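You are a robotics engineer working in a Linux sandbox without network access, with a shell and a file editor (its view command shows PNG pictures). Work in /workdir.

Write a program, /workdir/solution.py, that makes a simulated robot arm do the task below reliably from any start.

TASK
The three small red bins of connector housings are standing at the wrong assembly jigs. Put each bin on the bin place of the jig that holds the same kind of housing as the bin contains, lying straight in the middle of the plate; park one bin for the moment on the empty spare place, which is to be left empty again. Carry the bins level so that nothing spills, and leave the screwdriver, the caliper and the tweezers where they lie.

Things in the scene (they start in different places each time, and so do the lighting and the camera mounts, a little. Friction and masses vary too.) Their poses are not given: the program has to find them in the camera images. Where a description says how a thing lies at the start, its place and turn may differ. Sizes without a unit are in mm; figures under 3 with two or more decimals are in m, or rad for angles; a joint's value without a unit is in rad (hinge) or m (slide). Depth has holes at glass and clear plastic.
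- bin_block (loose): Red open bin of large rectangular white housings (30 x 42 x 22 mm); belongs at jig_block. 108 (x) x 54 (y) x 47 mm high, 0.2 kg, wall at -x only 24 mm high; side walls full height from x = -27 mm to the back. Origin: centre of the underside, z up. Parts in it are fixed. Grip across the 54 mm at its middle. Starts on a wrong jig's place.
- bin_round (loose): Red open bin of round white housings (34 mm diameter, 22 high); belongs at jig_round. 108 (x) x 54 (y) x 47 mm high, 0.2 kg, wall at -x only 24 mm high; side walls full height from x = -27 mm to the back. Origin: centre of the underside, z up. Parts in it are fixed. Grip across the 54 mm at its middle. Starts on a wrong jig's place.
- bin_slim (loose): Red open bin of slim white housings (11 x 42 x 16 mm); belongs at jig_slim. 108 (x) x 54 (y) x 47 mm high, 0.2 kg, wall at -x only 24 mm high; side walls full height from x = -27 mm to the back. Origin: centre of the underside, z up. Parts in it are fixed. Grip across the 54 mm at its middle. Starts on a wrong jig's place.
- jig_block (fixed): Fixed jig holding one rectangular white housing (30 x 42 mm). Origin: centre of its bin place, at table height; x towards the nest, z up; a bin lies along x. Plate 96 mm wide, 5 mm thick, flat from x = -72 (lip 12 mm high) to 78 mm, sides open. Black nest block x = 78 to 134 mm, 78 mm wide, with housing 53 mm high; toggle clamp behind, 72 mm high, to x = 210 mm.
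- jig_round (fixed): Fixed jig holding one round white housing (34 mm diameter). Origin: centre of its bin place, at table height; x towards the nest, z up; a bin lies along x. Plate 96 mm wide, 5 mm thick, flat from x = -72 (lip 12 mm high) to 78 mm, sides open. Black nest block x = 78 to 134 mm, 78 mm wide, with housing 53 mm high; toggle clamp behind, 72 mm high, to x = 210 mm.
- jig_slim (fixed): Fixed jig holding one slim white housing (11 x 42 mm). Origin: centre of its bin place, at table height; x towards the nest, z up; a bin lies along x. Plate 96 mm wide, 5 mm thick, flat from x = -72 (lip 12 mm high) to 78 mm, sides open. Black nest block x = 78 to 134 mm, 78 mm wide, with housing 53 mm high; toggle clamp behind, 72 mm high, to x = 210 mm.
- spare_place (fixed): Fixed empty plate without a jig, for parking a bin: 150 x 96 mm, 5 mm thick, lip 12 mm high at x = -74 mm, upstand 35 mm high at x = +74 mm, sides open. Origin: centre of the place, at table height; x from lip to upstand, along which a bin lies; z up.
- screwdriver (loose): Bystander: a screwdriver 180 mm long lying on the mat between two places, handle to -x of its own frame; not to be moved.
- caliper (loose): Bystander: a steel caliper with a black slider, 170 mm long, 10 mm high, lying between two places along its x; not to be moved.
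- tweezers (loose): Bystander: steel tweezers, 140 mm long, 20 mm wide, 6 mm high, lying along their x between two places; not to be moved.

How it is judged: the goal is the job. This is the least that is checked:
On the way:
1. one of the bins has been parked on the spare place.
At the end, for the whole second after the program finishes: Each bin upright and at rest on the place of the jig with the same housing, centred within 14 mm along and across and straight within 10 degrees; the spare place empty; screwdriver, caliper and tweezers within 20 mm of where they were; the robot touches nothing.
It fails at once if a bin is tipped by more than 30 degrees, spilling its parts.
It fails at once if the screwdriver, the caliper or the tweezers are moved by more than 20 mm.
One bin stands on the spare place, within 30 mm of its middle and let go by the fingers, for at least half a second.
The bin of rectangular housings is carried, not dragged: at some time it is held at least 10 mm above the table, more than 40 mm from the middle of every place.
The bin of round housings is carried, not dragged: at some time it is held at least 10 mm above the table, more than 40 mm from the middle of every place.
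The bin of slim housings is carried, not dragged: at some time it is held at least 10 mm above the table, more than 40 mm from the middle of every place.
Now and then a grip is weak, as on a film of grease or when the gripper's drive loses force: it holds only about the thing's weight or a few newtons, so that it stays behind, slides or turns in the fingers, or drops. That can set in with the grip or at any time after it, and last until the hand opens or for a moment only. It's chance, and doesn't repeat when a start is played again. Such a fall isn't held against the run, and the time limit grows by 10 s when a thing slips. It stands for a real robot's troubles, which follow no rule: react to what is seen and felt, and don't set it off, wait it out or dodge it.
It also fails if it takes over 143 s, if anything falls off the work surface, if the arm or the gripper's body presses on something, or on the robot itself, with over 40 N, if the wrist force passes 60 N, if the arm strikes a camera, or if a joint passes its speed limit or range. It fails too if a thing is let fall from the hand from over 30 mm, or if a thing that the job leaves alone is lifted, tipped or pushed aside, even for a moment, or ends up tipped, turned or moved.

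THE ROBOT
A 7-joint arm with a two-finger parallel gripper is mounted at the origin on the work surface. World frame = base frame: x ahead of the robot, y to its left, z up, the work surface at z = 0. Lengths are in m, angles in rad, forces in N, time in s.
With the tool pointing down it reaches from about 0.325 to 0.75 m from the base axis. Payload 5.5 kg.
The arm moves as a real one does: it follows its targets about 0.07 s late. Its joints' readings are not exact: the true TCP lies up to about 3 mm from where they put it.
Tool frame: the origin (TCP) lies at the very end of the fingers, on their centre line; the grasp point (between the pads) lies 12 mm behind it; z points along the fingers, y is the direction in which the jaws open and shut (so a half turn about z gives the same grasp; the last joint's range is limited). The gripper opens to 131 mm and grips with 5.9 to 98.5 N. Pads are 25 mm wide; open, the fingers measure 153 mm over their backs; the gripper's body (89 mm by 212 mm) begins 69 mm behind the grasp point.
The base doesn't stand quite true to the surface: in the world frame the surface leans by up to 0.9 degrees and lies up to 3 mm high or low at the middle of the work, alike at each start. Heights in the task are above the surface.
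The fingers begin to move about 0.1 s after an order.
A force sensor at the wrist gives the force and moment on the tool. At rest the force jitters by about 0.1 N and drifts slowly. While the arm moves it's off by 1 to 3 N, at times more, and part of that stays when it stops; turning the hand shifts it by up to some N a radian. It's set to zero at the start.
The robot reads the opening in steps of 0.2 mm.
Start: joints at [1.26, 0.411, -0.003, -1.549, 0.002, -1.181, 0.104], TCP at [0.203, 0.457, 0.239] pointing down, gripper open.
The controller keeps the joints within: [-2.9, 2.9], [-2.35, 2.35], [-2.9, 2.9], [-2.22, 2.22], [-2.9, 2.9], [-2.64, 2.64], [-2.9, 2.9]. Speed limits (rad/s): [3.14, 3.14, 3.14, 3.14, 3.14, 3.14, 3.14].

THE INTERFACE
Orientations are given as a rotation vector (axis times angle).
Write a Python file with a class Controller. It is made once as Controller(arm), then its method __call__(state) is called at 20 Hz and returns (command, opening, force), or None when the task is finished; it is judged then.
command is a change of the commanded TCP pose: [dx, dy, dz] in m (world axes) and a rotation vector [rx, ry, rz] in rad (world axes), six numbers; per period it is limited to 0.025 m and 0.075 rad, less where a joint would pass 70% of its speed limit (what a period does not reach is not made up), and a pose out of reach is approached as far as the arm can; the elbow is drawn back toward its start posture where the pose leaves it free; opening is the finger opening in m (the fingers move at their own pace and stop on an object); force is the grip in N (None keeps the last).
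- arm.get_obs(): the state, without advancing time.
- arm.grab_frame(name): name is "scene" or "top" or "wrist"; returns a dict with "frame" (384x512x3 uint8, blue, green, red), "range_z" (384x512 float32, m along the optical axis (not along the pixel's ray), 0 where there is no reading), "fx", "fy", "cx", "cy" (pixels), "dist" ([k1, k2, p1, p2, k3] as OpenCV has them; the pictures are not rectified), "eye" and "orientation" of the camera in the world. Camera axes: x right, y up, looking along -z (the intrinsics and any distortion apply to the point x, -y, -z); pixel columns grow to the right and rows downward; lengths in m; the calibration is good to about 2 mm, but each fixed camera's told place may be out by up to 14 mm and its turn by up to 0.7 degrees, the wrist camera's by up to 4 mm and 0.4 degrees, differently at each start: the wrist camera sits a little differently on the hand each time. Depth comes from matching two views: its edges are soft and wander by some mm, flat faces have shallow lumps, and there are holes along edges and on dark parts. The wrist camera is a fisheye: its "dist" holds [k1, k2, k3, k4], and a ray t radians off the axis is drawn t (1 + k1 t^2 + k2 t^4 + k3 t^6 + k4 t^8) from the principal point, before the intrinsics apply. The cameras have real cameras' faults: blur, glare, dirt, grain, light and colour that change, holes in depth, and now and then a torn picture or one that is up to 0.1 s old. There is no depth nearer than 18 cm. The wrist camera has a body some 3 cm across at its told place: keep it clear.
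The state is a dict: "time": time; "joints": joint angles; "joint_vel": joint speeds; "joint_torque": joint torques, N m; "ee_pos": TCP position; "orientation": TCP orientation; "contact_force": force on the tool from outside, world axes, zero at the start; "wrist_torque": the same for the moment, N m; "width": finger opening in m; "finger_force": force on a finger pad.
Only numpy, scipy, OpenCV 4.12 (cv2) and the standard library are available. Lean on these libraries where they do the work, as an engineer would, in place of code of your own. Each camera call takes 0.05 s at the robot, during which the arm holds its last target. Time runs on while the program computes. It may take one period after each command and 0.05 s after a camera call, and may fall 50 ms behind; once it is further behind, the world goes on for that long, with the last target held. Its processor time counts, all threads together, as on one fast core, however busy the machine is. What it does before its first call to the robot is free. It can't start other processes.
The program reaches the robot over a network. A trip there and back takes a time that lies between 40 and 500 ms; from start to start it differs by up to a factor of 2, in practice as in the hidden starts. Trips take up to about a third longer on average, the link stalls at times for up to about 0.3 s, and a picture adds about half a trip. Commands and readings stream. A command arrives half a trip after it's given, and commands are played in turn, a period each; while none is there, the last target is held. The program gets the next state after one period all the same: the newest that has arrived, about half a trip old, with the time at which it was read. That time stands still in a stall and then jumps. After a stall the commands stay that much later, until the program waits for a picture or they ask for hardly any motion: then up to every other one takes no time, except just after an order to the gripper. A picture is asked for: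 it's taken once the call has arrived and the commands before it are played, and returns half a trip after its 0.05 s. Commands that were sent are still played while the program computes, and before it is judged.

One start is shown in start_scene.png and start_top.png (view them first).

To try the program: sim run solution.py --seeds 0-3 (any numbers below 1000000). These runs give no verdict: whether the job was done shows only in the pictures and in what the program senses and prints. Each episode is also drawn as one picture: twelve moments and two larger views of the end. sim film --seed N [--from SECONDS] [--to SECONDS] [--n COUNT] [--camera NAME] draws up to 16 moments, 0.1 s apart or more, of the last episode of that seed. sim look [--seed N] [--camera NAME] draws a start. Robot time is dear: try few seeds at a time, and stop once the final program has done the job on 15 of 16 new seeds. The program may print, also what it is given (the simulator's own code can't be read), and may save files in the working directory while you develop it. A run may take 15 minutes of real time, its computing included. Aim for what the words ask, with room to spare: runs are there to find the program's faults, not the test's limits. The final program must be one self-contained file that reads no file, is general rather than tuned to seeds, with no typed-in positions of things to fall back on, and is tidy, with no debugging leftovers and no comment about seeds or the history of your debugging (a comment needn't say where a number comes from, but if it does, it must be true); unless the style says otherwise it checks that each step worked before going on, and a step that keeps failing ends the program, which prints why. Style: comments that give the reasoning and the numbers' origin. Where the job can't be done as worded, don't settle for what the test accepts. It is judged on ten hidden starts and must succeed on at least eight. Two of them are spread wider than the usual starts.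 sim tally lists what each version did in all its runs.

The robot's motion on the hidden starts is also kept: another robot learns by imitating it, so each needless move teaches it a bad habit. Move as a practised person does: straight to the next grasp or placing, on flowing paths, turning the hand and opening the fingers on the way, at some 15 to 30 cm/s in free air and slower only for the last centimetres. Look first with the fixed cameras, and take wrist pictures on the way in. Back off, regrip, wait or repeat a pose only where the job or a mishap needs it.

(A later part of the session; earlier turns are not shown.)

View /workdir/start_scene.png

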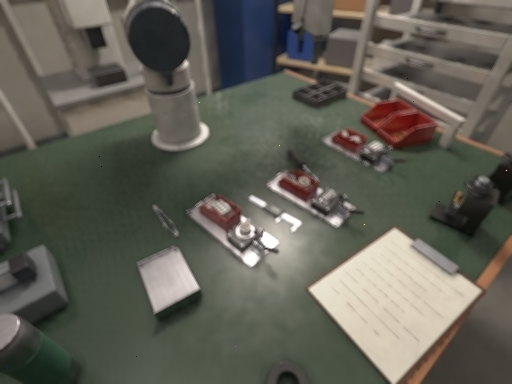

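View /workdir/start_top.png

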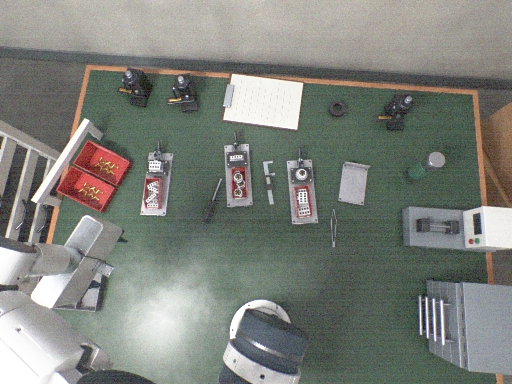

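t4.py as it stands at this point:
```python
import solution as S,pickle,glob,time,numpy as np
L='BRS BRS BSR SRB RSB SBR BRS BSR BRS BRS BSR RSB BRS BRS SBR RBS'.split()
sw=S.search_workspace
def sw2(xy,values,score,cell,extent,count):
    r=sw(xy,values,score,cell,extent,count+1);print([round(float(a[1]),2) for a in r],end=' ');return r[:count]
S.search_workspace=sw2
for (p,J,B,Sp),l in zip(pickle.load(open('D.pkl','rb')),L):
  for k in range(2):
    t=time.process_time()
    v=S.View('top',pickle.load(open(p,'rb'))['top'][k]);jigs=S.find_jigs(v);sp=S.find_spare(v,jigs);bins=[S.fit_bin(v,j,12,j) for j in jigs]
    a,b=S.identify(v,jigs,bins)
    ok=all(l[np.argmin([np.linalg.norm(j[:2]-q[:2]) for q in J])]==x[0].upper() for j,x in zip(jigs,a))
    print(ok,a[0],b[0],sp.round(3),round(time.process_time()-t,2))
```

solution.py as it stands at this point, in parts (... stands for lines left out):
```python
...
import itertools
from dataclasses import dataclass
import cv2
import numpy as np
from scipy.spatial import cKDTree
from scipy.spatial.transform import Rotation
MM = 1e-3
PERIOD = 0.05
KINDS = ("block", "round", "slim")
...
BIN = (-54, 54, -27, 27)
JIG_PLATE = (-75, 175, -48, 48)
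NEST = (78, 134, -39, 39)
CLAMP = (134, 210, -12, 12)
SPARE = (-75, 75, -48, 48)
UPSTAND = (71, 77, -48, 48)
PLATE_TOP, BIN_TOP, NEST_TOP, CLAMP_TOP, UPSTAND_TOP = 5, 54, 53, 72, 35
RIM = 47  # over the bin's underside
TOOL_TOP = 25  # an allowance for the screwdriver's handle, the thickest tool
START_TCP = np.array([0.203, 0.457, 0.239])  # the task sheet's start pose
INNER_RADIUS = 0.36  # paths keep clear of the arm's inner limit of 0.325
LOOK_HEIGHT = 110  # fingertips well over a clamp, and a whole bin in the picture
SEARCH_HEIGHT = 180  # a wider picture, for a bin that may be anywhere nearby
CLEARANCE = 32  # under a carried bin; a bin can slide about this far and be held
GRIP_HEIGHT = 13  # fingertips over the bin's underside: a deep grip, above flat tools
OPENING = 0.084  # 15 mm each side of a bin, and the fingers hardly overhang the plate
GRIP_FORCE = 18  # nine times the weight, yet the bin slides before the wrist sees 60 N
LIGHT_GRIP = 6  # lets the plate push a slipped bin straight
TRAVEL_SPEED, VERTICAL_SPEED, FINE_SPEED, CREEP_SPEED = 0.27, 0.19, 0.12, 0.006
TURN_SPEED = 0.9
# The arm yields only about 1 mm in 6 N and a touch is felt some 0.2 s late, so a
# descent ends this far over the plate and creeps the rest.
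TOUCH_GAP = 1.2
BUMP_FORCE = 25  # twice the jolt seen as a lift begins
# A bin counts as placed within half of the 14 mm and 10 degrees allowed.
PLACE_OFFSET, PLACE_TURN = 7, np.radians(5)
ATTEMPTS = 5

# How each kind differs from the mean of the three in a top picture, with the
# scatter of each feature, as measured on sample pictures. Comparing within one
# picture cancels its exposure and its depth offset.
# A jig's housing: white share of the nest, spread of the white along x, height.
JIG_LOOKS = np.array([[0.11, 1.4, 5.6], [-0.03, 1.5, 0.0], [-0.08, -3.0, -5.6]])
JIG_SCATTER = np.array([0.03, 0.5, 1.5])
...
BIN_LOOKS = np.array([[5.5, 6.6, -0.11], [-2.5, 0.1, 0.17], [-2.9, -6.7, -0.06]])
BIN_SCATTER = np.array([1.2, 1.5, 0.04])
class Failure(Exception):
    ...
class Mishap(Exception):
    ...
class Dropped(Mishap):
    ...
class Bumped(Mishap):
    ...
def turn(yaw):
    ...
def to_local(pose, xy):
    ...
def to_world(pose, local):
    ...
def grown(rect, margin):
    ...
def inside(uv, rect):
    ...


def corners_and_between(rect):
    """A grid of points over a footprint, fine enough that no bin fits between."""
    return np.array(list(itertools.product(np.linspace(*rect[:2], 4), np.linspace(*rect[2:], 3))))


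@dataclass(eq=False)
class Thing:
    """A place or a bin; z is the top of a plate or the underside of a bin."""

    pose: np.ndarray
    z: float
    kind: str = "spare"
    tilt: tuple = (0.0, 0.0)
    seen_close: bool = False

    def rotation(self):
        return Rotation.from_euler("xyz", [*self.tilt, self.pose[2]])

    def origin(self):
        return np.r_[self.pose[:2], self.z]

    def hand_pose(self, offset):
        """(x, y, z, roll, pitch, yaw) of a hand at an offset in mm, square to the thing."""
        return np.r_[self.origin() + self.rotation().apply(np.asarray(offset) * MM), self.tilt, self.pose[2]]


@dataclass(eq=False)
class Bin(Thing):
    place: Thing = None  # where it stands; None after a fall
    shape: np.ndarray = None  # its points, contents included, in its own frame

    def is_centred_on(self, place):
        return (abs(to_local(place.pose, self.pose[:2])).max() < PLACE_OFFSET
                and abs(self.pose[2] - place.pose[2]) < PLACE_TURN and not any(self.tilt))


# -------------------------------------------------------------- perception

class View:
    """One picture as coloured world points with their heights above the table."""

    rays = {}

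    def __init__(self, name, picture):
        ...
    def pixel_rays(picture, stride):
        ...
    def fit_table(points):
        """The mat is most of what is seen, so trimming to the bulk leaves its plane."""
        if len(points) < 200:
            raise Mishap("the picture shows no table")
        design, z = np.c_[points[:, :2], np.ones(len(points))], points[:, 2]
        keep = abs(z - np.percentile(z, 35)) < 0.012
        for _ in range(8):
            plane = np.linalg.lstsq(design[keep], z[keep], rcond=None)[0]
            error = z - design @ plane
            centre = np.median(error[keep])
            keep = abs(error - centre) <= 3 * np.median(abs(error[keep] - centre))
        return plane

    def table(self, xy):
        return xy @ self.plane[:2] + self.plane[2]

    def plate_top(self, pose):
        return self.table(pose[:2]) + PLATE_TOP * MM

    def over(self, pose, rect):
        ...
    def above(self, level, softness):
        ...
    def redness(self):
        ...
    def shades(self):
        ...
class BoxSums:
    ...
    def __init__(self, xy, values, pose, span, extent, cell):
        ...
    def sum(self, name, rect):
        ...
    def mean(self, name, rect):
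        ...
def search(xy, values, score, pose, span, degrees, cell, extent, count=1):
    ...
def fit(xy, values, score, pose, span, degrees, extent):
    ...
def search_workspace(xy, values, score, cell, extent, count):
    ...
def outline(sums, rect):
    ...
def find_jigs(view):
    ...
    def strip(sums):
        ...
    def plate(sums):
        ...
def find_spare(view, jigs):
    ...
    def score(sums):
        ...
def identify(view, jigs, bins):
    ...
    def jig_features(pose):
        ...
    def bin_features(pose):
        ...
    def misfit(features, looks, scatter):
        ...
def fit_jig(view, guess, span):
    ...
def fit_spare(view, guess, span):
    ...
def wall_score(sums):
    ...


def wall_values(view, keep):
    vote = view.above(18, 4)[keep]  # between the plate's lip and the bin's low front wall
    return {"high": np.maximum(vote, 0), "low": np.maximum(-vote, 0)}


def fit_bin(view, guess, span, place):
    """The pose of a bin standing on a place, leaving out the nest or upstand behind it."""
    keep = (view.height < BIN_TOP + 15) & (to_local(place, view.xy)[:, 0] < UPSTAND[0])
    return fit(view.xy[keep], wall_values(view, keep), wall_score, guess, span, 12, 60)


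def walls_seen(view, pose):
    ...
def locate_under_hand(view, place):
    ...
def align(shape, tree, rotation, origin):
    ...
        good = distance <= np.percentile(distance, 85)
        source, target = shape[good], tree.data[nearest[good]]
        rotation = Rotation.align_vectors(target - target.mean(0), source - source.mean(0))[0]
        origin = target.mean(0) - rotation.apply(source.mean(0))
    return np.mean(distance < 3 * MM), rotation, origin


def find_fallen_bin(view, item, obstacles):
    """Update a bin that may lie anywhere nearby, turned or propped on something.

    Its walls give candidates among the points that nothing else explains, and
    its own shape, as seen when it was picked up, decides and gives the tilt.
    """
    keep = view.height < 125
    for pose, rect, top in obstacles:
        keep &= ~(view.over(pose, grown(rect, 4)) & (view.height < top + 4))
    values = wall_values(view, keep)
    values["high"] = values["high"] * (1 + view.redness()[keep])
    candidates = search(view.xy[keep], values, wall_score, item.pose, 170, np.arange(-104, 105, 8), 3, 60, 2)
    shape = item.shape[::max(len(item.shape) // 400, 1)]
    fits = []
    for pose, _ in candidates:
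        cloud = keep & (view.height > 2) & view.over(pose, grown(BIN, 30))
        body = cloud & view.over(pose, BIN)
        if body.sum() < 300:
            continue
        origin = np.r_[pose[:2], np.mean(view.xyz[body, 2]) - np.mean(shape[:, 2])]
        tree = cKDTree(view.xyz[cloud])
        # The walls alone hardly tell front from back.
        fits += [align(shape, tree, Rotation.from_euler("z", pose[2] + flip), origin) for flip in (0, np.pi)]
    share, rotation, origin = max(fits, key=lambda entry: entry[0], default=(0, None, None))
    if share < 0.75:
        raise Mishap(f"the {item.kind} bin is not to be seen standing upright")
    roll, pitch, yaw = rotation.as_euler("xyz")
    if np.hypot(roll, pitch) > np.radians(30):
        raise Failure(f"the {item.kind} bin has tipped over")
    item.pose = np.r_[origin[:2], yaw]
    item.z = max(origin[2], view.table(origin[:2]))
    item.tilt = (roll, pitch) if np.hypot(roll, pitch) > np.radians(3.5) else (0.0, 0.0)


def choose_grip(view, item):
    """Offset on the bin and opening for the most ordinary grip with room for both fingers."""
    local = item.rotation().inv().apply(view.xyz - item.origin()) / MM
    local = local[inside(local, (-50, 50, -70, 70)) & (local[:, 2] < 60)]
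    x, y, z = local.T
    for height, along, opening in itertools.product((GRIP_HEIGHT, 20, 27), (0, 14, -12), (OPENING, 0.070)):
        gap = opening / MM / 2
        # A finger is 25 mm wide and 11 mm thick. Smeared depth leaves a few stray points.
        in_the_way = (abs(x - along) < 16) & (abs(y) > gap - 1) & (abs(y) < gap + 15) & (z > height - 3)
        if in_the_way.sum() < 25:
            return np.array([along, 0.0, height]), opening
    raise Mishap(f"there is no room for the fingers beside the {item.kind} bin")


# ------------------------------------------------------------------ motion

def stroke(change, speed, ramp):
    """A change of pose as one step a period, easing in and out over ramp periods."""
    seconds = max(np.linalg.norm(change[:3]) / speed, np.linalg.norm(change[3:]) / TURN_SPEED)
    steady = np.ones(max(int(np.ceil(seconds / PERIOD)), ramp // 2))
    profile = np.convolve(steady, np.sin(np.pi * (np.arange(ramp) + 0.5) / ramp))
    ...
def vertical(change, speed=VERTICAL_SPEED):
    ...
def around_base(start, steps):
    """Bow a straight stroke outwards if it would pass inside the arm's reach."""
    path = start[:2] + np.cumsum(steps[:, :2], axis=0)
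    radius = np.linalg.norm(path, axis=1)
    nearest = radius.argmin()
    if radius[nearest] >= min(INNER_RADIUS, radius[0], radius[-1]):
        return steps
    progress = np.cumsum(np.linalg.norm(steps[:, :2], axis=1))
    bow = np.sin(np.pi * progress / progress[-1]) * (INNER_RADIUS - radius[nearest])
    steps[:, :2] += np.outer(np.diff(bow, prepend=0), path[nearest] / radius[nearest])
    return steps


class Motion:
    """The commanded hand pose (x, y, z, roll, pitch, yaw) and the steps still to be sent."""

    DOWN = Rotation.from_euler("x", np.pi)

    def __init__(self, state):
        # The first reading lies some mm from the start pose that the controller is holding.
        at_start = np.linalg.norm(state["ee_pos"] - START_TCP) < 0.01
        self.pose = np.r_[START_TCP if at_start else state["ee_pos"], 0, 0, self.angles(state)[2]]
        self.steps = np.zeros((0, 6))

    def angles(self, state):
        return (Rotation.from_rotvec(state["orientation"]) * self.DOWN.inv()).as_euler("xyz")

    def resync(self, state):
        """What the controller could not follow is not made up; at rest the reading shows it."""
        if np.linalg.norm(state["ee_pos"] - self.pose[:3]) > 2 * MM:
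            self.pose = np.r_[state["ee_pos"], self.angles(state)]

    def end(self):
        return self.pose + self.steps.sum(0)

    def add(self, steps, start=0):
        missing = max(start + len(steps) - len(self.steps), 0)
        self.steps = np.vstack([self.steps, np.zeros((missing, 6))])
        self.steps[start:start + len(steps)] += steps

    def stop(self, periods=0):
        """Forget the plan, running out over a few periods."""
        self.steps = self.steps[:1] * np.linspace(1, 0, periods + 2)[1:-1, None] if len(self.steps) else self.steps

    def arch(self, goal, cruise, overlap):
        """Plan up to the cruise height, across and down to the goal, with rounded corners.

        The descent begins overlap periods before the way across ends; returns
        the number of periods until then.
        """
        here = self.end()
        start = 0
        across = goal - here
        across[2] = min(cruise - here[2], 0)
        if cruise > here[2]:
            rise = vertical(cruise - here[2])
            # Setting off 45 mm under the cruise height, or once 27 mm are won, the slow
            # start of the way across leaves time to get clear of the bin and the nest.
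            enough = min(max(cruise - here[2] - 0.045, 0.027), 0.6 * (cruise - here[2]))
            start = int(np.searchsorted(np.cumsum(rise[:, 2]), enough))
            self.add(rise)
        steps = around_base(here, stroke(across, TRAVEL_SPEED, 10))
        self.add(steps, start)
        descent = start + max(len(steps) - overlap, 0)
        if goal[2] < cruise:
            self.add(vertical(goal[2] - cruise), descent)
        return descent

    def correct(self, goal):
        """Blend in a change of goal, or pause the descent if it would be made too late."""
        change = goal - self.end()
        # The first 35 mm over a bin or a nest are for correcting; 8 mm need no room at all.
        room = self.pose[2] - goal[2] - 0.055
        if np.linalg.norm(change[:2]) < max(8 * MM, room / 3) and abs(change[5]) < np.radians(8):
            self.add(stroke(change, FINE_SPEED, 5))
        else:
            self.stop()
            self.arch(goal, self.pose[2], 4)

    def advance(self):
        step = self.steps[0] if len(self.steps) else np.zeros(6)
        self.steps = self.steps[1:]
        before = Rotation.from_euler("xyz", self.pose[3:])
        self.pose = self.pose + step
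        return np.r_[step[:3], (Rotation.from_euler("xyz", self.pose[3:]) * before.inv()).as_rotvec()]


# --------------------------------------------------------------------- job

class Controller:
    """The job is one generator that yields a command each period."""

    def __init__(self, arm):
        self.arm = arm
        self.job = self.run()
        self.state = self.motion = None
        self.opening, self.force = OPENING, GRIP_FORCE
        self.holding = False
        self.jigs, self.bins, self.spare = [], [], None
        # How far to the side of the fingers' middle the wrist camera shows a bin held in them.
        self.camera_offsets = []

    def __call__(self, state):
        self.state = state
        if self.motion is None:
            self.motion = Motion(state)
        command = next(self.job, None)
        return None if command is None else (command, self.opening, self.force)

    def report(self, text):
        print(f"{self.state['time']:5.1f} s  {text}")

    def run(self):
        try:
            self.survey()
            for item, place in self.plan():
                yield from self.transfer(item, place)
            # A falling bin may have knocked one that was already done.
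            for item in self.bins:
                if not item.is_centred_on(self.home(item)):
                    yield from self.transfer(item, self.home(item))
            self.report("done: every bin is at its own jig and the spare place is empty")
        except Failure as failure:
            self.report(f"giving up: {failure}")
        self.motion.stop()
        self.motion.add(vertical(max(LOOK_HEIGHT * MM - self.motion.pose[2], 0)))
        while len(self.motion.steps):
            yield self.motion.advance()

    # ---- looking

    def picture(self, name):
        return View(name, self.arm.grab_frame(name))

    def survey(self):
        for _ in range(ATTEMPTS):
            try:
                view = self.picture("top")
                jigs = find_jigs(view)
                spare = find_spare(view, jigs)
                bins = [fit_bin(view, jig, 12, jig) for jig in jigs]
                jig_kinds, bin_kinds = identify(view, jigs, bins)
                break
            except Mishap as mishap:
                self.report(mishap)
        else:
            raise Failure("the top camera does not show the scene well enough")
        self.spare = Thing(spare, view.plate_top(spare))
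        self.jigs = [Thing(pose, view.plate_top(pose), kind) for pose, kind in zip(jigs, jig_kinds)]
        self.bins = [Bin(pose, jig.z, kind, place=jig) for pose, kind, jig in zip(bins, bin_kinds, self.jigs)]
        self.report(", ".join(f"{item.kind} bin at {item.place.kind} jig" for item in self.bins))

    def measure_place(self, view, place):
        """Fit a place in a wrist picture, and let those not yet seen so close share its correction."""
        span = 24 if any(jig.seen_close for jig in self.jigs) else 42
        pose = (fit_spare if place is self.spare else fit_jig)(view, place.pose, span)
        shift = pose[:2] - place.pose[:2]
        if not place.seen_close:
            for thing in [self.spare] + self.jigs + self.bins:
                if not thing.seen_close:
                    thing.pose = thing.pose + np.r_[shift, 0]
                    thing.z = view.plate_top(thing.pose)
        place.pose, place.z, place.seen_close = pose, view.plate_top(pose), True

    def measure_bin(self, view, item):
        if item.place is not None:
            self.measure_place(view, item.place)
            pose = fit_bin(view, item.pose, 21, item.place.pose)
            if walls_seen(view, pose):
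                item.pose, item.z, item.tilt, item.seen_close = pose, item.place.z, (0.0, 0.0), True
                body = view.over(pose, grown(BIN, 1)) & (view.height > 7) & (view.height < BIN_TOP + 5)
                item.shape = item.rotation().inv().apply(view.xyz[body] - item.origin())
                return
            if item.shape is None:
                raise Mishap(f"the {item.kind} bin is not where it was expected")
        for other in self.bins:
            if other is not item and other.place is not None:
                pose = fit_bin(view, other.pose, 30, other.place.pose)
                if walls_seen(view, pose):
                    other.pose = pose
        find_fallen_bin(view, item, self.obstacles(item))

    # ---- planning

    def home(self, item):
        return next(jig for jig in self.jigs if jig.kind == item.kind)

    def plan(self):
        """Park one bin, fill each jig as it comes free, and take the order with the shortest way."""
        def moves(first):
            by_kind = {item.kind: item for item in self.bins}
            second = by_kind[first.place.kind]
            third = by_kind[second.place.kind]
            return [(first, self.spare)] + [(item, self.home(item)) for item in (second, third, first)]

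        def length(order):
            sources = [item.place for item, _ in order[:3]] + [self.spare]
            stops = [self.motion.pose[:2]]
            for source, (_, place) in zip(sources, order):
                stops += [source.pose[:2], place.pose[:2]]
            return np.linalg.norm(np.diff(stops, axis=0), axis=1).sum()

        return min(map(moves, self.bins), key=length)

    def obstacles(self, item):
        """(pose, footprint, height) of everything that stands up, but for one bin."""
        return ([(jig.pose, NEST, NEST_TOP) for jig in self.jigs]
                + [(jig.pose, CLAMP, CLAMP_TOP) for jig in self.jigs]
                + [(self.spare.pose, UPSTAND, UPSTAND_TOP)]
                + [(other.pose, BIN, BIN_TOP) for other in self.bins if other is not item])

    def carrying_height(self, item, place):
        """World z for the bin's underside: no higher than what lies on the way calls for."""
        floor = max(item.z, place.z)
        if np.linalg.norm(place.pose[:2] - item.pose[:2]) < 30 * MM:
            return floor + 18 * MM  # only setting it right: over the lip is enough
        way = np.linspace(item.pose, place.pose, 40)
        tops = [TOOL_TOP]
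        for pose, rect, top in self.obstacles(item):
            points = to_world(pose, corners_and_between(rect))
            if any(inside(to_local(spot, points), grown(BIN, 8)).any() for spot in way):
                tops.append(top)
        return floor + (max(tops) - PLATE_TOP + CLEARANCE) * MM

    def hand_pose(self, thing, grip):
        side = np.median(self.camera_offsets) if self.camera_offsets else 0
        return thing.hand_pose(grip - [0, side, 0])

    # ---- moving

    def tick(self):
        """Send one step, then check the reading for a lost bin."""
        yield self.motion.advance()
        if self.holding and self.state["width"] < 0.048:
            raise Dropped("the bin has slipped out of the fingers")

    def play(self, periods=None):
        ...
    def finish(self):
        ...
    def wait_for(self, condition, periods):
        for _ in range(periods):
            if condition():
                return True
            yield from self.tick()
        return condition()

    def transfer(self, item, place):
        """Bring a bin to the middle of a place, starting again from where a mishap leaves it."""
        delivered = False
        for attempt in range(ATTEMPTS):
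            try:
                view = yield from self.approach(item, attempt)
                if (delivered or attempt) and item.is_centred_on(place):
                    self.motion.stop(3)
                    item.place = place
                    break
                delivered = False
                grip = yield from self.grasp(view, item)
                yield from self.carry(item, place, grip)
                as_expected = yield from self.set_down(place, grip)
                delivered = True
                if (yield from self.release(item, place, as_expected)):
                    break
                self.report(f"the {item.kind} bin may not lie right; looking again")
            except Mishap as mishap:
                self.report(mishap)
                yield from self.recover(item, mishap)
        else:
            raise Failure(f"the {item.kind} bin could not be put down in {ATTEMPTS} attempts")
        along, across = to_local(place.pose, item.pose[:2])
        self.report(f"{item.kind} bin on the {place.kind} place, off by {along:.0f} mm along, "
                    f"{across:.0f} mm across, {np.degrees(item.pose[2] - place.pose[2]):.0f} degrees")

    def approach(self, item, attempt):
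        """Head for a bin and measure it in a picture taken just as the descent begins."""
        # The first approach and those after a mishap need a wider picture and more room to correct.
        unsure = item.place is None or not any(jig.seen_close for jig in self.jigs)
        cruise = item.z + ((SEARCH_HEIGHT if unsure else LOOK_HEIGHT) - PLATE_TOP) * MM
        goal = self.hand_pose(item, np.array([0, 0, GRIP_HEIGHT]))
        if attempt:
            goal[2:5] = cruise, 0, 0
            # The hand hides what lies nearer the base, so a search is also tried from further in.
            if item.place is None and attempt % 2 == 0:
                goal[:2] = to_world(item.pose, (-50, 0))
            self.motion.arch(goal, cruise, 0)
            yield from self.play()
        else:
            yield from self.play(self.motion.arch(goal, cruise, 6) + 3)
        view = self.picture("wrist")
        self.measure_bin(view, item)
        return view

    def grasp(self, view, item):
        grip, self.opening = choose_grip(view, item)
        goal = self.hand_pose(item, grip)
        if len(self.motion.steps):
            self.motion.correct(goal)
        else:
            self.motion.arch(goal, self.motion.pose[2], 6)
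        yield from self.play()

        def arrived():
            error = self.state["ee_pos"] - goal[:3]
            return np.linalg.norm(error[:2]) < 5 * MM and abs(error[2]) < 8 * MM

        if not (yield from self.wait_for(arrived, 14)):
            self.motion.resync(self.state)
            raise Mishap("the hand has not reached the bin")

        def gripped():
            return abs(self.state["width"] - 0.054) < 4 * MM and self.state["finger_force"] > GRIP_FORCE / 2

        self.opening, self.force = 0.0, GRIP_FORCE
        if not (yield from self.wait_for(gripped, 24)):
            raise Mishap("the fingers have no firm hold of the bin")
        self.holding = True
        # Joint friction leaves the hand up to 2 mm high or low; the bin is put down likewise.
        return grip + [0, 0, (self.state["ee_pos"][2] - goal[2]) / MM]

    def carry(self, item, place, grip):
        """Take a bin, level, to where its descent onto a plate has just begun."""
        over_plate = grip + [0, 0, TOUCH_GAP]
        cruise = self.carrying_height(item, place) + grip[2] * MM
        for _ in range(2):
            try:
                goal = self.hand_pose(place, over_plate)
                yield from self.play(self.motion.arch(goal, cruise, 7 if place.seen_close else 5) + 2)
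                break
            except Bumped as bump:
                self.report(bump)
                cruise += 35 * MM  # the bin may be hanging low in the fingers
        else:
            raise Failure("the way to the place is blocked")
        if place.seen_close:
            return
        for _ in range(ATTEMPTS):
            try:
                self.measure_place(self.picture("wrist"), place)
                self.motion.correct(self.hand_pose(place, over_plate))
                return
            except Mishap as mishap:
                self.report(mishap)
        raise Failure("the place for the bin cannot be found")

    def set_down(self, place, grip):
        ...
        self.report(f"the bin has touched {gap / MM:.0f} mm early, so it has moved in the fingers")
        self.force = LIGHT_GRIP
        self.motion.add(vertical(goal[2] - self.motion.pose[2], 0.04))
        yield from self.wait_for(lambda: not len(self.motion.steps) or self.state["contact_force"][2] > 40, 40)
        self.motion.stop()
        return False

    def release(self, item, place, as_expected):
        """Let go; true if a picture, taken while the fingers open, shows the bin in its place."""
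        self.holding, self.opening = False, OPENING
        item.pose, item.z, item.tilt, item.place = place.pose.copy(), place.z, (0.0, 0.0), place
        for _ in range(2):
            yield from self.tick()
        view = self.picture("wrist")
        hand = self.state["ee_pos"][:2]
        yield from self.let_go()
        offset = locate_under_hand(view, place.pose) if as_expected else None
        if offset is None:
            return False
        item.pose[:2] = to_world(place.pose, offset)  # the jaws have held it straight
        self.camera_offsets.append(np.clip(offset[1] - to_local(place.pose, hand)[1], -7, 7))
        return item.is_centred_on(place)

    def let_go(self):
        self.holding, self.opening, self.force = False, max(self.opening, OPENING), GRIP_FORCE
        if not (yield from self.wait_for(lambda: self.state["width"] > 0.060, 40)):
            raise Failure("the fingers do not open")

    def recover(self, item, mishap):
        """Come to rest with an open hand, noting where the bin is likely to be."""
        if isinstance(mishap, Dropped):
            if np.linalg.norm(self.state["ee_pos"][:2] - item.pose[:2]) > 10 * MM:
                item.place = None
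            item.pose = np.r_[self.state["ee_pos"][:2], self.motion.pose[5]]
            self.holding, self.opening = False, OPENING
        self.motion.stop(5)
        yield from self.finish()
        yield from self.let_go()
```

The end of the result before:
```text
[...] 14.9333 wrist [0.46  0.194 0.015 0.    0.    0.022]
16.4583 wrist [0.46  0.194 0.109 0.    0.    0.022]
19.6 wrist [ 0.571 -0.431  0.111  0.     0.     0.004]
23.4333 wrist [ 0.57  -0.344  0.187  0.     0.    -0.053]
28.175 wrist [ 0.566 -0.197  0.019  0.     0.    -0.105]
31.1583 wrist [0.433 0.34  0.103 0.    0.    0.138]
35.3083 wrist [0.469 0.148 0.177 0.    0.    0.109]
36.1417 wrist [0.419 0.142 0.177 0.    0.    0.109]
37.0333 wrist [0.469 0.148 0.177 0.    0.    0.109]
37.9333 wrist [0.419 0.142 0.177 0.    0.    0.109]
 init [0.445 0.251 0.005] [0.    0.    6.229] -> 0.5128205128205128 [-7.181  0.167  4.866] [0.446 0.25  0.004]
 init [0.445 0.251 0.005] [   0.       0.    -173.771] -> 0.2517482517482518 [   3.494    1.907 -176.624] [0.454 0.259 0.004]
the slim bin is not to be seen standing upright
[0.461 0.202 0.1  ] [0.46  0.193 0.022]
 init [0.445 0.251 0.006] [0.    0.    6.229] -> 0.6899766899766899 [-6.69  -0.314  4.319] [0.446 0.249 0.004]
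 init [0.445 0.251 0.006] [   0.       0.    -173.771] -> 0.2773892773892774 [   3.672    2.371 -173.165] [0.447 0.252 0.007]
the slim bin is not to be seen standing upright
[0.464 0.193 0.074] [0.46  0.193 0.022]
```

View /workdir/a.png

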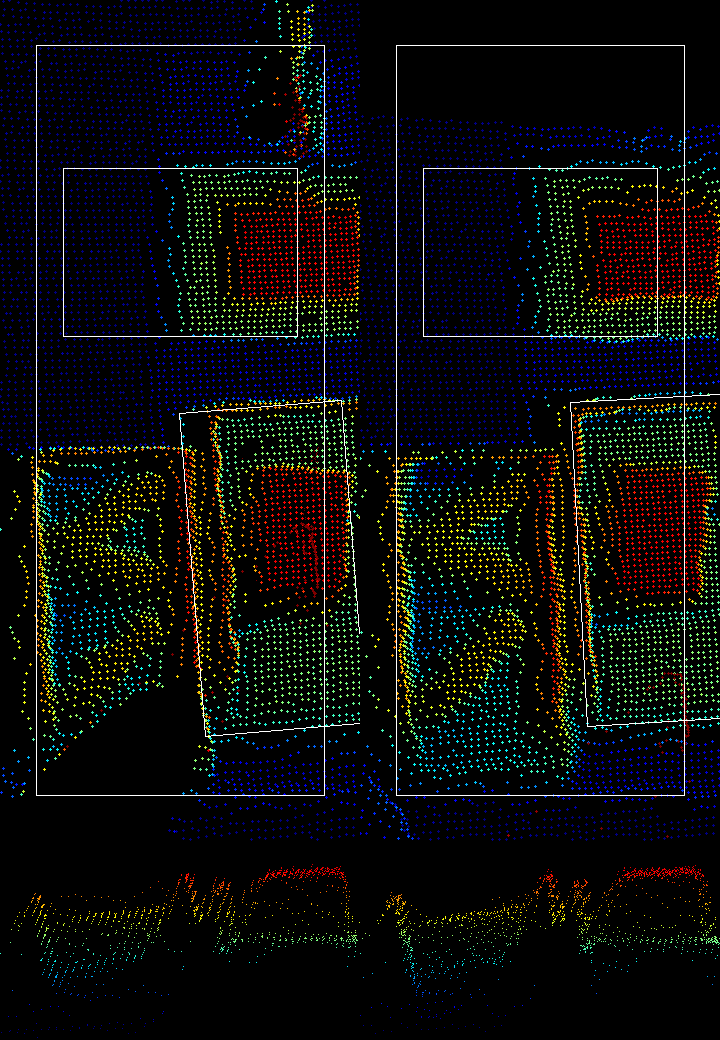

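```bash
cd /workdir; sim film --seed 3 --from 11.5 --to 14.6 --n 12 --camera wrist
```

```text
picture: /workdir/pics/part_0_3.png
```

View /workdir/pics/part_0_3.png

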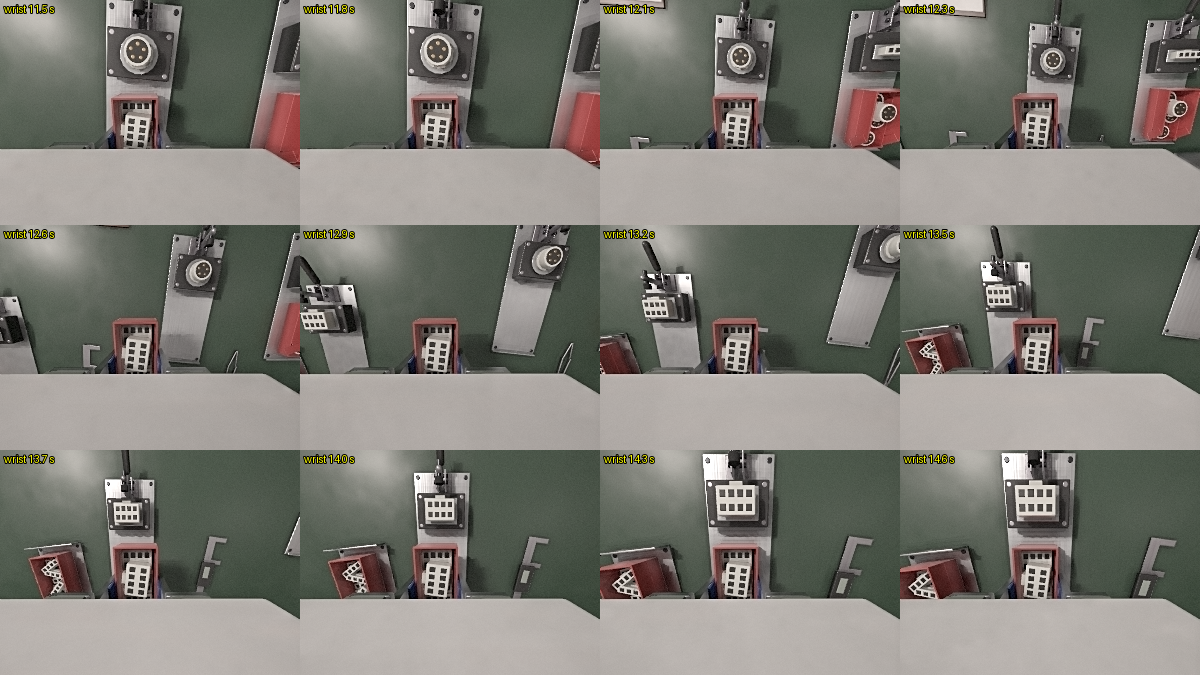

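```bash
cd /workdir; cat > t8.py <<'E'
import solution as S,pickle,sys,numpy as np
from scipy.spatial.transform import Rotation as R
np.set_printoptions(suppress=True,linewidth=200,precision=1)
for n in sys.argv[1:]:
    log,pics,P=pickle.load(open('d/r%s.pkl'%n,'rb'));print(n);out=[]
    near=lambda p:min(P,key=lambda a:np.linalg.norm(a[1][:2]-p[:2]))
    for t,name,f,p in pics:
        if name=='wrist':
            v=S.View(name,f);k,j,z=near(p)
            m=v.over(j,(-60,60,-46,46))&(abs(v.height-5)<3)
            out.append((k,t,'pic z=%3.0f top %.1f plate h %.1f'%(p[2]*1e3,v.plate_top(j)*1e3,np.median(v.height[m]) if m.any() else 0),v.plane[:2]*1e3))
    for a,b in zip(log,log[1:]):
        if a[3]!=b[3]: out.append((near(b[1])[0],b[0]['time'],'grip' if b[3] else 'touch',round(b[0]['ee_pos'][2]*1e3,1),'cmd',round(b[1][2]*1e3,1),b[0]['contact_force'][2].round(1),np.degrees(S.Motion.angles(S.Motion,b[0])[:2]).round(2).tolist()))
    for o in sorted(out,key=lambda o:o[:2]): print('  ',*o)
E
python3 t8.py 13158 10611 10612
```

```text
13158
   block 2.1083 pic z=180 top 3.9 plate h 5.0 [ 1.8 -3. ]
   block 3.6833 grip 32.3 cmd 35.2 2.2 [-0.08, 0.21]
   block 14.9083 touch 17.4 cmd 15.4 7.3 [0.18, -0.27]
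   block 14.9333 pic z= 15 top 4.2 plate h 5.0 [ 2.1 -3.9]
   block 16.4583 pic z=109 top 4.1 plate h 4.9 [ 1.7 -3.4]
   block 33.8583 touch 107.1 cmd 105.9 -0.3 [-0.03, -0.07]
   block 35.3083 pic z=177 top 4.4 plate h 5.1 [ 2.1 -3.2]
   block 36.1417 pic z=177 top 4.4 plate h 4.9 [ 2.3 -3.4]
   block 37.0333 pic z=177 top 4.4 plate h 4.9 [ 2.  -3.3]
   block 37.9333 pic z=177 top 4.5 plate h 5.0 [ 2.1 -3.3]
   round 10.275 pic z=105 top 8.9 plate h 5.0 [ 5.9 -6.9]
   round 11.5083 grip 20.4 cmd 22.3 1.6 [0.02, 0.09]
   round 21.7833 touch 77.7 cmd 76.1 -0.4 [0.03, -0.15]
   round 28.075 touch 20.5 cmd 19.1 3.7 [0.0, -0.13]
   round 28.175 pic z= 19 top 9.1 plate h 5.3 [ 4.9 -6.8]
   slim 19.6 pic z=111 top 12.0 plate h 5.2 [ 7.1 -8.1]
   slim 20.7833 grip 24.1 cmd 25.3 -1.4 [-0.05, 0.09]
   slim 23.4333 pic z=187 top 11.5 plate h 5.2 [ 6.3 -7.4]
   slim 25.725 grip 23.6 cmd 24.7 0.3 [0.04, -0.02]
   spare 4.8333 pic z= 65 top 2.5 plate h 5.1 [ 0.5 -3. ]
   spare 5.975 touch 13.9 cmd 12.9 11.2 [0.05, -0.22]
   spare 6.0667 pic z= 13 top 4.3 plate h 3.7 [-11.2 -17. ]
   spare 7.3167 pic z=107 top 2.3 plate h 5.1 [ 0.1 -2.7]
   spare 31.1583 pic z=103 top 2.5 plate h 4.9 [-0.6 -3. ]
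   spare 32.3583 grip 15.4 cmd 15.8 -0.2 [-0.06, -0.09]
10611
   block 2.15 pic z=163 top -0.4 plate h 5.2 [-0.4 -3.2]
   block 3.775 grip 10.2 cmd 13.0 2.5 [-0.09, 0.14]
   block 17.1167 touch 12.9 cmd 11.4 2.2 [0.0, 0.15]
   block 17.2167 pic z= 11 top 0.1 plate h 5.1 [-0.7 -3.5]
   block 18.5667 pic z=105 top -0.1 plate h 5.1 [-0.1 -3.5]
   round 11.9833 pic z=108 top 7.3 plate h 5.2 [ 6.5 -9.7]
   round 13.1667 grip 20.6 cmd 20.6 0.9 [0.01, -0.14]
   round 24.1417 touch 19.9 cmd 19.3 2.6 [0.01, 0.09]
   round 24.2417 pic z= 19 top 7.6 plate h 5.4 [  5.3 -10.4]
   slim 21.0083 pic z=106 top 4.5 plate h 5.3 [ 4.5 -6.9]
   slim 22.1917 grip 17.7 cmd 17.8 3.2 [0.05, -0.11]
   slim 30.9583 touch 16.9 cmd 14.7 3.5 [0.03, -0.21]
   slim 31.0583 pic z= 15 top 5.0 plate h 5.1 [ 3.8 -8.2]
   slim 32.45 pic z=109 top 4.7 plate h 5.0 [ 4.4 -7.3]
   spare 7.725 pic z=113 top 10.0 plate h 5.3 [ 6.5 -9.2]
   spare 9.2167 touch 20.6 cmd 19.5 3.4 [-0.21, 0.09]
   spare 9.3167 pic z= 19 top 10.3 plate h 5.3 [ 5.7 -9.8]
   spare 10.7 pic z=115 top 10.1 plate h 5.2 [ 6.2 -9.8]
   spare 26.075 pic z=111 top 10.0 plate h 5.4 [ 6.4 -9.3]
   spare 27.4083 grip 22.4 cmd 23.4 -0.1 [-0.1, 0.11]
10612
   block 16.8417 pic z=109 top 4.1 plate h 4.9 [2.3 0.1]
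   block 18.0917 grip 16.6 cmd 17.4 0.2 [0.03, 0.0]
   block 28.7167 touch 17.2 cmd 14.6 16.0 [-0.05, -0.03]
   block 28.8167 pic z= 15 top 4.0 plate h 4.9 [ 3.2 -0.6]
   round 2.1417 pic z=174 top 2.7 plate h 5.0 [0.4 0.9]
   round 3.7417 grip 13.2 cmd 16.0 2.9 [-0.13, 0.11]
   round 15.0333 touch 14.4 cmd 12.7 2.4 [0.02, -0.18]
   round 15.1333 pic z= 13 top 2.0 plate h 5.2 [-0.5 -0.4]
   slim 9.175 pic z=109 top 11.4 plate h 5.2 [ 7.4 -4.4]
   slim 10.4333 grip 23.2 cmd 24.7 0.4 [-0.11, 0.11]
   slim 21.7 touch 23.9 cmd 23.4 17.3 [0.24, 0.04]
   slim 21.8 pic z= 23 top 11.2 plate h 5.1 [ 6.8 -4.5]
   slim 23.1083 pic z=116 top 11.5 plate h 5.0 [ 7.3 -4.3]
   spare 5.9333 pic z= 95 top 7.0 plate h 4.9 [ 5.2 -2.3]
   spare 6.8417 touch 19.9 cmd 19.0 20.8 [-0.02, 0.07]
   spare 6.9417 pic z= 19 top 6.9 plate h 5.1 [ 5. -3.]
   spare 24.975 pic z=108 top 7.3 plate h 5.0 [ 5.3 -2.4]
   spare 26.3667 grip 20.2 cmd 20.6 -0.8 [-0.0, -0.03]
```

```bash
cd /workdir; python3 - <<'E'
s=open('solution.py').read()
def rep(a,b):
    global s
    assert s.count(a)==1,(a,s.count(a)); s=s.replace(a,b)
def between(a,b,new):
    global s
    i=s.index(a);j=s.index(b,i);s=s[:i]+new+s[j:]
between('        """The mat is most of what','    def table(','''        """The mat's plane: first sink through the things that lie on it, then trim to the bulk."""
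        if len(points) < 200:
            raise Mishap("the picture shows no table")
        design, z = np.c_[points[:, :2], np.ones(len(points))], points[:, 2]
        keep = abs(z - np.percentile(z, 30)) < 0.012
        for sinking in [True] * 5 + [False] * 6:
            plane = np.linalg.lstsq(design[keep], z[keep], rcond=None)[0]
            error = z - design @ plane
            centre = np.median(error[keep])
            if sinking:
                keep = (error < np.percentile(error, 45)) & (error > -0.012)
            else:
                keep = abs(error - centre) <= 3.5 * np.median(abs(error[keep] - centre))
        return plane

''')
between('    def hand_pose(self, offset):','@dataclass(eq=False)\nclass Bin','''

''')
s=s.replace("\n\n\n\n@dataclass","\n\n\n@dataclass")
rep('''    shape: np.ndarray = None  # its points, contents included, in its own frame
''','''    shape: np.ndarray = None  # its points, contents included, in its own frame
    maybe_knocked: bool = False
''')
rep('''# -------------------------------------------------------------- perception
''','''@dataclass
class Grip:
    """How the hand holds a bin: the fingertips' place in the bin's frame, and the jaws."""

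    offset: np.ndarray
    opening: float
    width: float = 0.054
    turn: float = 0.0


# -------------------------------------------------------------- perception
''')
rep('''def fit_bin(view, guess, span, place):''','''def fit_bin(view, guess, span, degrees, place):''')
rep("wall_score, guess, span, 12, 60)","wall_score, guess, span, degrees, 60)")
rep("fit_bin(view, jig, 12, jig)","fit_bin(view, jig, 12, 9, jig)")
between('def find_fallen_bin','# ------------------------------------------------------------------ motion','''def find_fallen_bin(view, item, obstacles):
    """Look for a bin that may lie anywhere nearby, turned or propped on something.

    Its walls give candidates among the points that nothing else explains; its
    own shape, as seen when it was picked up, decides and gives the tilt.
    Returns the share of the shape that matches, with the rotation and origin.
    """
    below_hand = view.height < 115
    keep = below_hand.copy()
    for pose, rect, top in obstacles:
        keep &= ~(view.over(pose, grown(rect, 2)) & (view.height < top + 4))
    values = wall_values(view, keep)
    values["high"] = values["high"] * (1 + view.redness()[keep])
    candidates = search(view.xy[keep], values, wall_score, item.pose, 170, np.arange(-88, 89, 8), 3, 60, 2)
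    shape = item.shape[::max(len(item.shape) // 400, 1)]
    fits = []
    for pose, _ in candidates:
        body = keep & (view.height > 2) & view.over(pose, BIN)
        if body.sum() < 300:
            continue
        origin = np.r_[pose[:2], np.mean(view.xyz[body, 2]) - np.mean(shape[:, 2])]
        tree = cKDTree(view.xyz[below_hand & view.over(pose, grown(BIN, 30))])
        # The walls alone hardly tell front from back.
        fits += [align(shape, tree, Rotation.from_euler("z", pose[2] + flip), origin) for flip in (0, np.pi)]
    return max(fits, key=lambda entry: entry[0], default=(0, None, None))


def choose_grip(view, item):
    """The most ordinary grip that leaves room for both fingers."""
    grips = [Grip(np.array([along, 0.0, height]), opening) for height, along, opening
             in itertools.product((GRIP_HEIGHT, 20, 27), (0, 14, -12), (OPENING, 0.070))]
    # A bin that has fallen against another can only be taken end to end, under its
    # low front wall's 24 mm, with the hand turned whichever way the wrist has room.
    quarter = np.copysign(np.pi / 2, np.arctan2(item.pose[1], item.pose[0]) - item.pose[2])
    grips += [Grip(np.array([0.0, across, height]), opening, 0.108, quarter) for height, across, opening
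              in itertools.product((10, 15), (0, 10, -10), (0.128, 0.120))]
    local = item.rotation().inv().apply(view.xyz - item.origin()) / MM
    local = local[inside(local, grown(BIN, 45)) & (local[:, 2] < 65)]
    for grip in grips:
        x, y = abs((local[:, :2] - grip.offset[:2]) @ turn(grip.turn)).T
        gap = grip.opening / MM / 2
        # A finger is 25 mm wide and 11 mm thick. Smeared depth leaves a few stray points.
        if np.sum((x < 16) & (y > gap) & (y < gap + 14) & (local[:, 2] > grip.offset[2] - 3)) < 25:
            return grip
    raise Mishap(f"there is no room for the fingers beside the {item.kind} bin")


''')
between('    def measure_bin(','    # ---- planning','''    def measure_bin(self, view, item):
        """Fit a bin that stands on its place, and keep its shape in case it should fall."""
        self.measure_place(view, item.place)
        span, degrees = (36, 27) if item.maybe_knocked else (21, 12)
        pose = fit_bin(view, item.pose, span, degrees, item.place.pose)
        if not walls_seen(view, pose):
            raise Mishap(f"the {item.kind} bin is not where it was expected")
        item.pose, item.z, item.tilt = pose, item.place.z, (0.0, 0.0)
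        item.seen_close, item.maybe_knocked = True, False
        body = view.over(pose, grown(BIN, 1)) & (view.height > 7) & (view.height < BIN_TOP + 5)
        item.shape = item.rotation().inv().apply(view.xyz[body] - item.origin())

''')
between('    def hand_pose(self, thing, grip)','    # ---- moving','''    def hand_pose(self, thing, grip, lift=0):
        """The hand's pose with a grip on a bin, or on a bin lift mm over a place."""
        side = np.median(self.camera_offsets) if self.camera_offsets else 0
        position = thing.origin() + thing.rotation().apply((grip.offset + [0, -side, lift]) * MM)
        return np.r_[position, (thing.rotation() * Rotation.from_euler("z", grip.turn)).as_euler("xyz")]

''')
between('        if self.holding and self.state["width"]','    def play(','''        if self.held is None:
            return
        if self.state["width"] < self.held.width - 6 * MM:
            raise Dropped("the bin has slipped out of the fingers")
        if self.state["finger_force"] > 0.5:
            self.last_felt = self.state["ee_pos"][:2]

''')
rep("        self.holding = False\n        self.jigs","        self.held = None  # the grip, while a bin is in the hand\n        self.last_felt = None  # where the fingers last felt it\n        self.jigs")
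between('    def transfer(','        along, across =','''    def transfer(self, item, place):
        """Bring a bin to the middle of a place, starting again from where a mishap leaves it."""
        for attempt in range(ATTEMPTS):
            try:
                view = yield from (self.approach(item, attempt) if item.place else self.find_again(item))
                if item.is_centred_on(place):
                    self.motion.stop(3)
                    item.place = place
                    break
                grip = yield from self.grasp(view, item)
                yield from self.carry(item, place, grip)
                as_expected = yield from self.set_down(place, grip)
                if (yield from self.release(item, place, grip, as_expected)):
                    break
                self.report(f"the {item.kind} bin may not lie right; looking again")
            except Mishap as mishap:
                self.report(mishap)
                yield from self.recover(item, mishap)
        else:
            raise Failure(f"the {item.kind} bin could not be put down in {ATTEMPTS} attempts")
''')
between('    def approach(','        if len(self.motion.steps):\n            self.motion.correct','''    def approach(self, item, attempt):
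        """Head for a bin and measure it in a picture taken just as the descent begins."""
        # The first approach needs a wider picture and more room to correct.
        height = LOOK_HEIGHT if any(jig.seen_close for jig in self.jigs) else SEARCH_HEIGHT
        cruise = item.z + (height - PLATE_TOP) * MM
        if attempt or item.maybe_knocked:
            yield from self.hover(item.pose, cruise)
        else:
            goal = self.hand_pose(item, Grip(np.array([0, 0, GRIP_HEIGHT]), OPENING))
            yield from self.play(self.motion.arch(goal, cruise, 6) + 3)
        view = self.picture("wrist")
        try:
            self.measure_bin(view, item)
        except Mishap:
            if item.shape is not None:
                item.place = None  # known by its shape, it can be searched for
            raise
        return view

    def hover(self, pose, z):
        self.motion.arch(np.r_[pose[:2], z, 0, 0, pose[2]], z, 0)
        yield from self.play(2)
        self.opening = OPENING
        yield from self.play()

    def find_again(self, item):
        """Find a fallen bin roughly from high up, then exactly from straight above it."""
        z = self.spare.z + SEARCH_HEIGHT * MM
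        for _ in range(4):
            # The hand hides what lies nearer the base, so it stays a little that side.
            yield from self.hover(np.r_[to_world(item.pose, (-15, 0)), item.pose[2]], z)
            view = self.picture("wrist")
            share, rotation, origin = find_fallen_bin(view, item, self.obstacles(item))
            if share < 0.4:
                item.pose[:2] = to_world(item.pose, (-40, 0))
                continue
            roll, pitch, yaw = rotation.as_euler("xyz")
            overhead = np.linalg.norm(origin[:2] - item.pose[:2]) < 40 * MM
            item.pose, item.z = np.r_[origin[:2], yaw], max(origin[2], view.table(origin[:2]))
            # Smaller tilts are within the error of the fit, and do not matter.
            item.tilt = (roll, pitch) if np.hypot(roll, pitch) > np.radians(3.5) else (0.0, 0.0)
            if overhead and share > 0.65 and np.hypot(roll, pitch) < np.radians(35):
                for other in self.bins:
                    if other is not item and np.linalg.norm(other.pose[:2] - item.pose[:2]) < 0.13:
                        other.maybe_knocked = True
                return view
            z = item.z + (LOOK_HEIGHT + 20) * MM
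        raise Failure(f"the {item.kind} bin has fallen and is not to be seen standing upright")

    def grasp(self, view, item):
        grip = choose_grip(view, item)
        goal = self.hand_pose(item, grip)
        self.opening = grip.opening
''')
rep('''            self.motion.arch(goal, self.motion.pose[2], 6)
''','''            self.motion.arch(goal, self.motion.pose[2], 4 if grip.turn else 8)
''')
rep('abs(self.state["width"] - 0.054)','abs(self.state["width"] - grip.width)')
between('        self.holding = True','    def carry(','''        # Joint friction leaves the hand up to 2 mm high or low; the bin is put down likewise.
        grip.offset[2] += (self.state["ee_pos"][2] - goal[2]) / MM
        self.held, self.last_felt = grip, goal[:2]
        return grip

''')
rep("        over_plate = grip + [0, 0, TOUCH_GAP]\n","")
rep("grip[2] * MM","grip.offset[2] * MM")
s=s.replace("self.hand_pose(place, over_plate)","self.hand_pose(place, grip, TOUCH_GAP)")
between('    def release(','        item.pose, item.z, item.tilt, item.place','''    def release(self, item, place, grip, as_expected):
        """Let go; true if a picture, taken while the fingers open, shows the bin in its place."""
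        # End to end the fingers have only a few mm before the lip and the nest.
        self.held, self.opening = None, grip.width + 10 * MM if grip.turn else OPENING
''')
between('        yield from self.let_go()\n        offset','        if offset is None','''        yield from self.check_open(grip.width)
        if grip.turn:
            self.motion.add(vertical(60 * MM))
            yield from self.play()
            return False
        offset = locate_under_hand(view, place.pose) if as_expected else None
''')
s=s[:s.index("    def let_go(")]+'''    def check_open(self, width):
        if not (yield from self.wait_for(lambda: self.state["width"] > width + 6 * MM, 40)):
            raise Failure("the fingers do not open")

    def recover(self, item, mishap):
        """Come to rest with an open hand, noting where the bin is likely to be."""
        if isinstance(mishap, Dropped):
            # It flies on a little from where it was last felt, and the hand further still.
            spot = (self.last_felt + self.state["ee_pos"][:2]) / 2
            if np.linalg.norm(self.last_felt - item.pose[:2]) > 20 * MM or item.place is None:
                item.place = None
                item.pose = np.r_[spot, self.motion.pose[5] - self.held.turn]
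        self.held = None
        self.opening = max(self.opening, OPENING, self.state["width"] + 10 * MM if self.opening == 0 else 0)
        self.motion.stop(5)
        yield from self.finish()
        yield from self.check_open(0.054)
'''
rep('''                if not item.is_centred_on(self.home(item)):''','''                if item.maybe_knocked:''')
rep('''        yield from self.play(2)
        self.opening = OPENING
        yield from self.play()
''','''        yield from self.play()
''')
rep("GRIP_FORCE = 18  # nine times the weight, yet the bin slides before the wrist sees 60 N","GRIP_FORCE = 15  # holds 15 times the weight, yet a pressed bin slides at about 30 N")
rep("ATTEMPTS = 5","ATTEMPTS = 6")
open('solution.py','w').write(s)
E
sed -i 's/s.holding/s.held is not None/g' devtail.py inj.py; sed -i 's/fit_bin(v,j,12,j)/fit_bin(v,j,12,9,j)/' t4.py; python3 t8.py 13158 | grep pic; python3 t4.py | grep -c True;cat solution.py devtail.py > dev.py; sim run dev.py --seeds 4-7
```

```text
   block 2.1083 pic z=180 top 3.9 plate h 5.0 [ 1.9 -3. ]
   block 14.9333 pic z= 15 top 4.2 plate h 5.0 [ 2.2 -3.9]
   block 16.4583 pic z=109 top 4.1 plate h 4.9 [ 1.7 -3.4]
   block 35.3083 pic z=177 top 4.4 plate h 5.1 [ 2.1 -3.2]
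   block 36.1417 pic z=177 top 4.4 plate h 4.9 [ 2.3 -3.4]
   block 37.0333 pic z=177 top 4.4 plate h 4.9 [ 1.9 -3.3]
   block 37.9333 pic z=177 top 4.5 plate h 5.0 [ 2.1 -3.3]
   round 10.275 pic z=105 top 8.9 plate h 5.0 [ 5.9 -6.9]
   round 28.175 pic z= 19 top 9.1 plate h 5.3 [ 4.8 -6.9]
   slim 19.6 pic z=111 top 12.0 plate h 5.2 [ 6.8 -8.1]
   slim 23.4333 pic z=187 top 11.5 plate h 5.2 [ 6.6 -7.4]
   spare 4.8333 pic z= 65 top 2.5 plate h 5.0 [ 0.5 -2.9]
   spare 6.0667 pic z= 13 top 2.5 plate h 5.0 [ 0.5 -3. ]
   spare 7.3167 pic z=107 top 2.4 plate h 5.1 [-0.2 -2.7]
   spare 31.1583 pic z=103 top 2.5 plate h 4.9 [-0.5 -3. ]
32
seed 4: ran (29.89 s, 0.33 s of it while the program computed)
  peaks (forces smoothed over 0.04 s; joint_speed as a share of its limit): {'wrist_N': 14.57, 'joint_speed': 0.27}
  printed:
      0.0 s  slim bin at block jig, block bin at round jig, round bin at slim jig
      6.8 s  slim bin on the spare place, off by 1 mm along, -1 mm across, 0 degrees
     13.6 s  block bin on the block place, off by 0 mm along, -0 mm across, 0 degrees
     20.9 s  round bin on the round place, off by 1 mm along, -1 mm across, 0 degrees
     27.7 s  slim bin on the slim place, off by 0 mm along, -0 mm across, 0 degrees
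     27.7 s  done: every bin is at its own jig and the spare place is empty
    file 15168 offs [-0.6 -0.9 -0.6 -0.9] cpu [0.43, 0.05, 0.04, 0.04, 0.02]
seed 5: ran (36.96 s, 0.33 s of it while the program computed)
  peaks (forces smoothed over 0.04 s; joint_speed as a share of its limit): {'wrist_N': 30.59, 'joint_speed': 0.29}
  printed:
      0.0 s  slim bin at block jig, round bin at slim jig, block bin at round jig
      7.3 s  round bin on the spare place, off by 0 mm along, -1 mm across, 0 degrees
     10.8 s  the bin has slipped out of the fingers
     18.6 s  slim bin on the slim place, off by -0 mm along, 1 mm across, 0 degrees
     25.1 s  block bin on the block place, off by -1 mm along, -0 mm across, 0 degrees
     28.5 s  the bin has slipped out of the fingers
     34.7 s  round bin on the round place, off by 0 mm along, 1 mm across, 0 degrees
     34.7 s  done: every bin is at its own jig and the spare place is empty
    file 15169 offs [-1.9 -1.8 -2.1 -1.7] cpu [0.43, 0.06, 0.04, 0.04, 0.04, 0.02, 0.03]
seed 6: ran (27.94 s, 0.33 s of it while the program computed)
  peaks (forces smoothed over 0.04 s; joint_speed as a share of its limit): {'wrist_N': 25.19, 'joint_speed': 0.21}
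  printed:
      0.0 s  block bin at round jig, slim bin at block jig, round bin at slim jig
      7.9 s  slim bin on the spare place, off by -1 mm along, -1 mm across, 0 degrees
     12.8 s  block bin on the block place, off by 1 mm along, 0 mm across, 0 degrees
     19.4 s  round bin on the round place, off by 1 mm along, -1 mm across, 0 degrees
     25.7 s  slim bin on the slim place, off by -0 mm along, 1 mm across, 0 degrees
     25.7 s  done: every bin is at its own jig and the spare place is empty
    file 15172 offs [-1.7 -1.7 -1.9 -1.6] cpu [0.43, 0.06, 0.05, 0.04, 0.02]
seed 7: ran (30.35 s, 0.33 s of it while the program computed)
  peaks (forces smoothed over 0.04 s; joint_speed as a share of its limit): {'wrist_N': 25.52, 'joint_speed': 0.21}
  printed:
      0.0 s  round bin at slim jig, slim bin at block jig, block bin at round jig
      8.5 s  round bin on the spare place, off by 1 mm along, -1 mm across, 0 degrees
     15.5 s  slim bin on the slim place, off by -1 mm along, -0 mm across, 0 degrees
     20.9 s  block bin on the block place, off by -0 mm along, -0 mm across, 0 degrees
     28.1 s  round bin on the round place, off by 0 mm along, 0 mm across, 0 degrees
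     28.1 s  done: every bin is at its own jig and the spare place is empty
    file 15170 offs [0.2 0.1 0.9 0.1] cpu [0.43, 0.06, 0.05, 0.05, 0.03]
seed 4 drawn, picture: /workdir/pics/film_26_4.png
seed 5 drawn, picture: /workdir/pics/film_26_5.png
seed 6 drawn, picture: /workdir/pics/film_26_6.png
seed 7 drawn, picture: /workdir/pics/film_26_7.png
4 run
```

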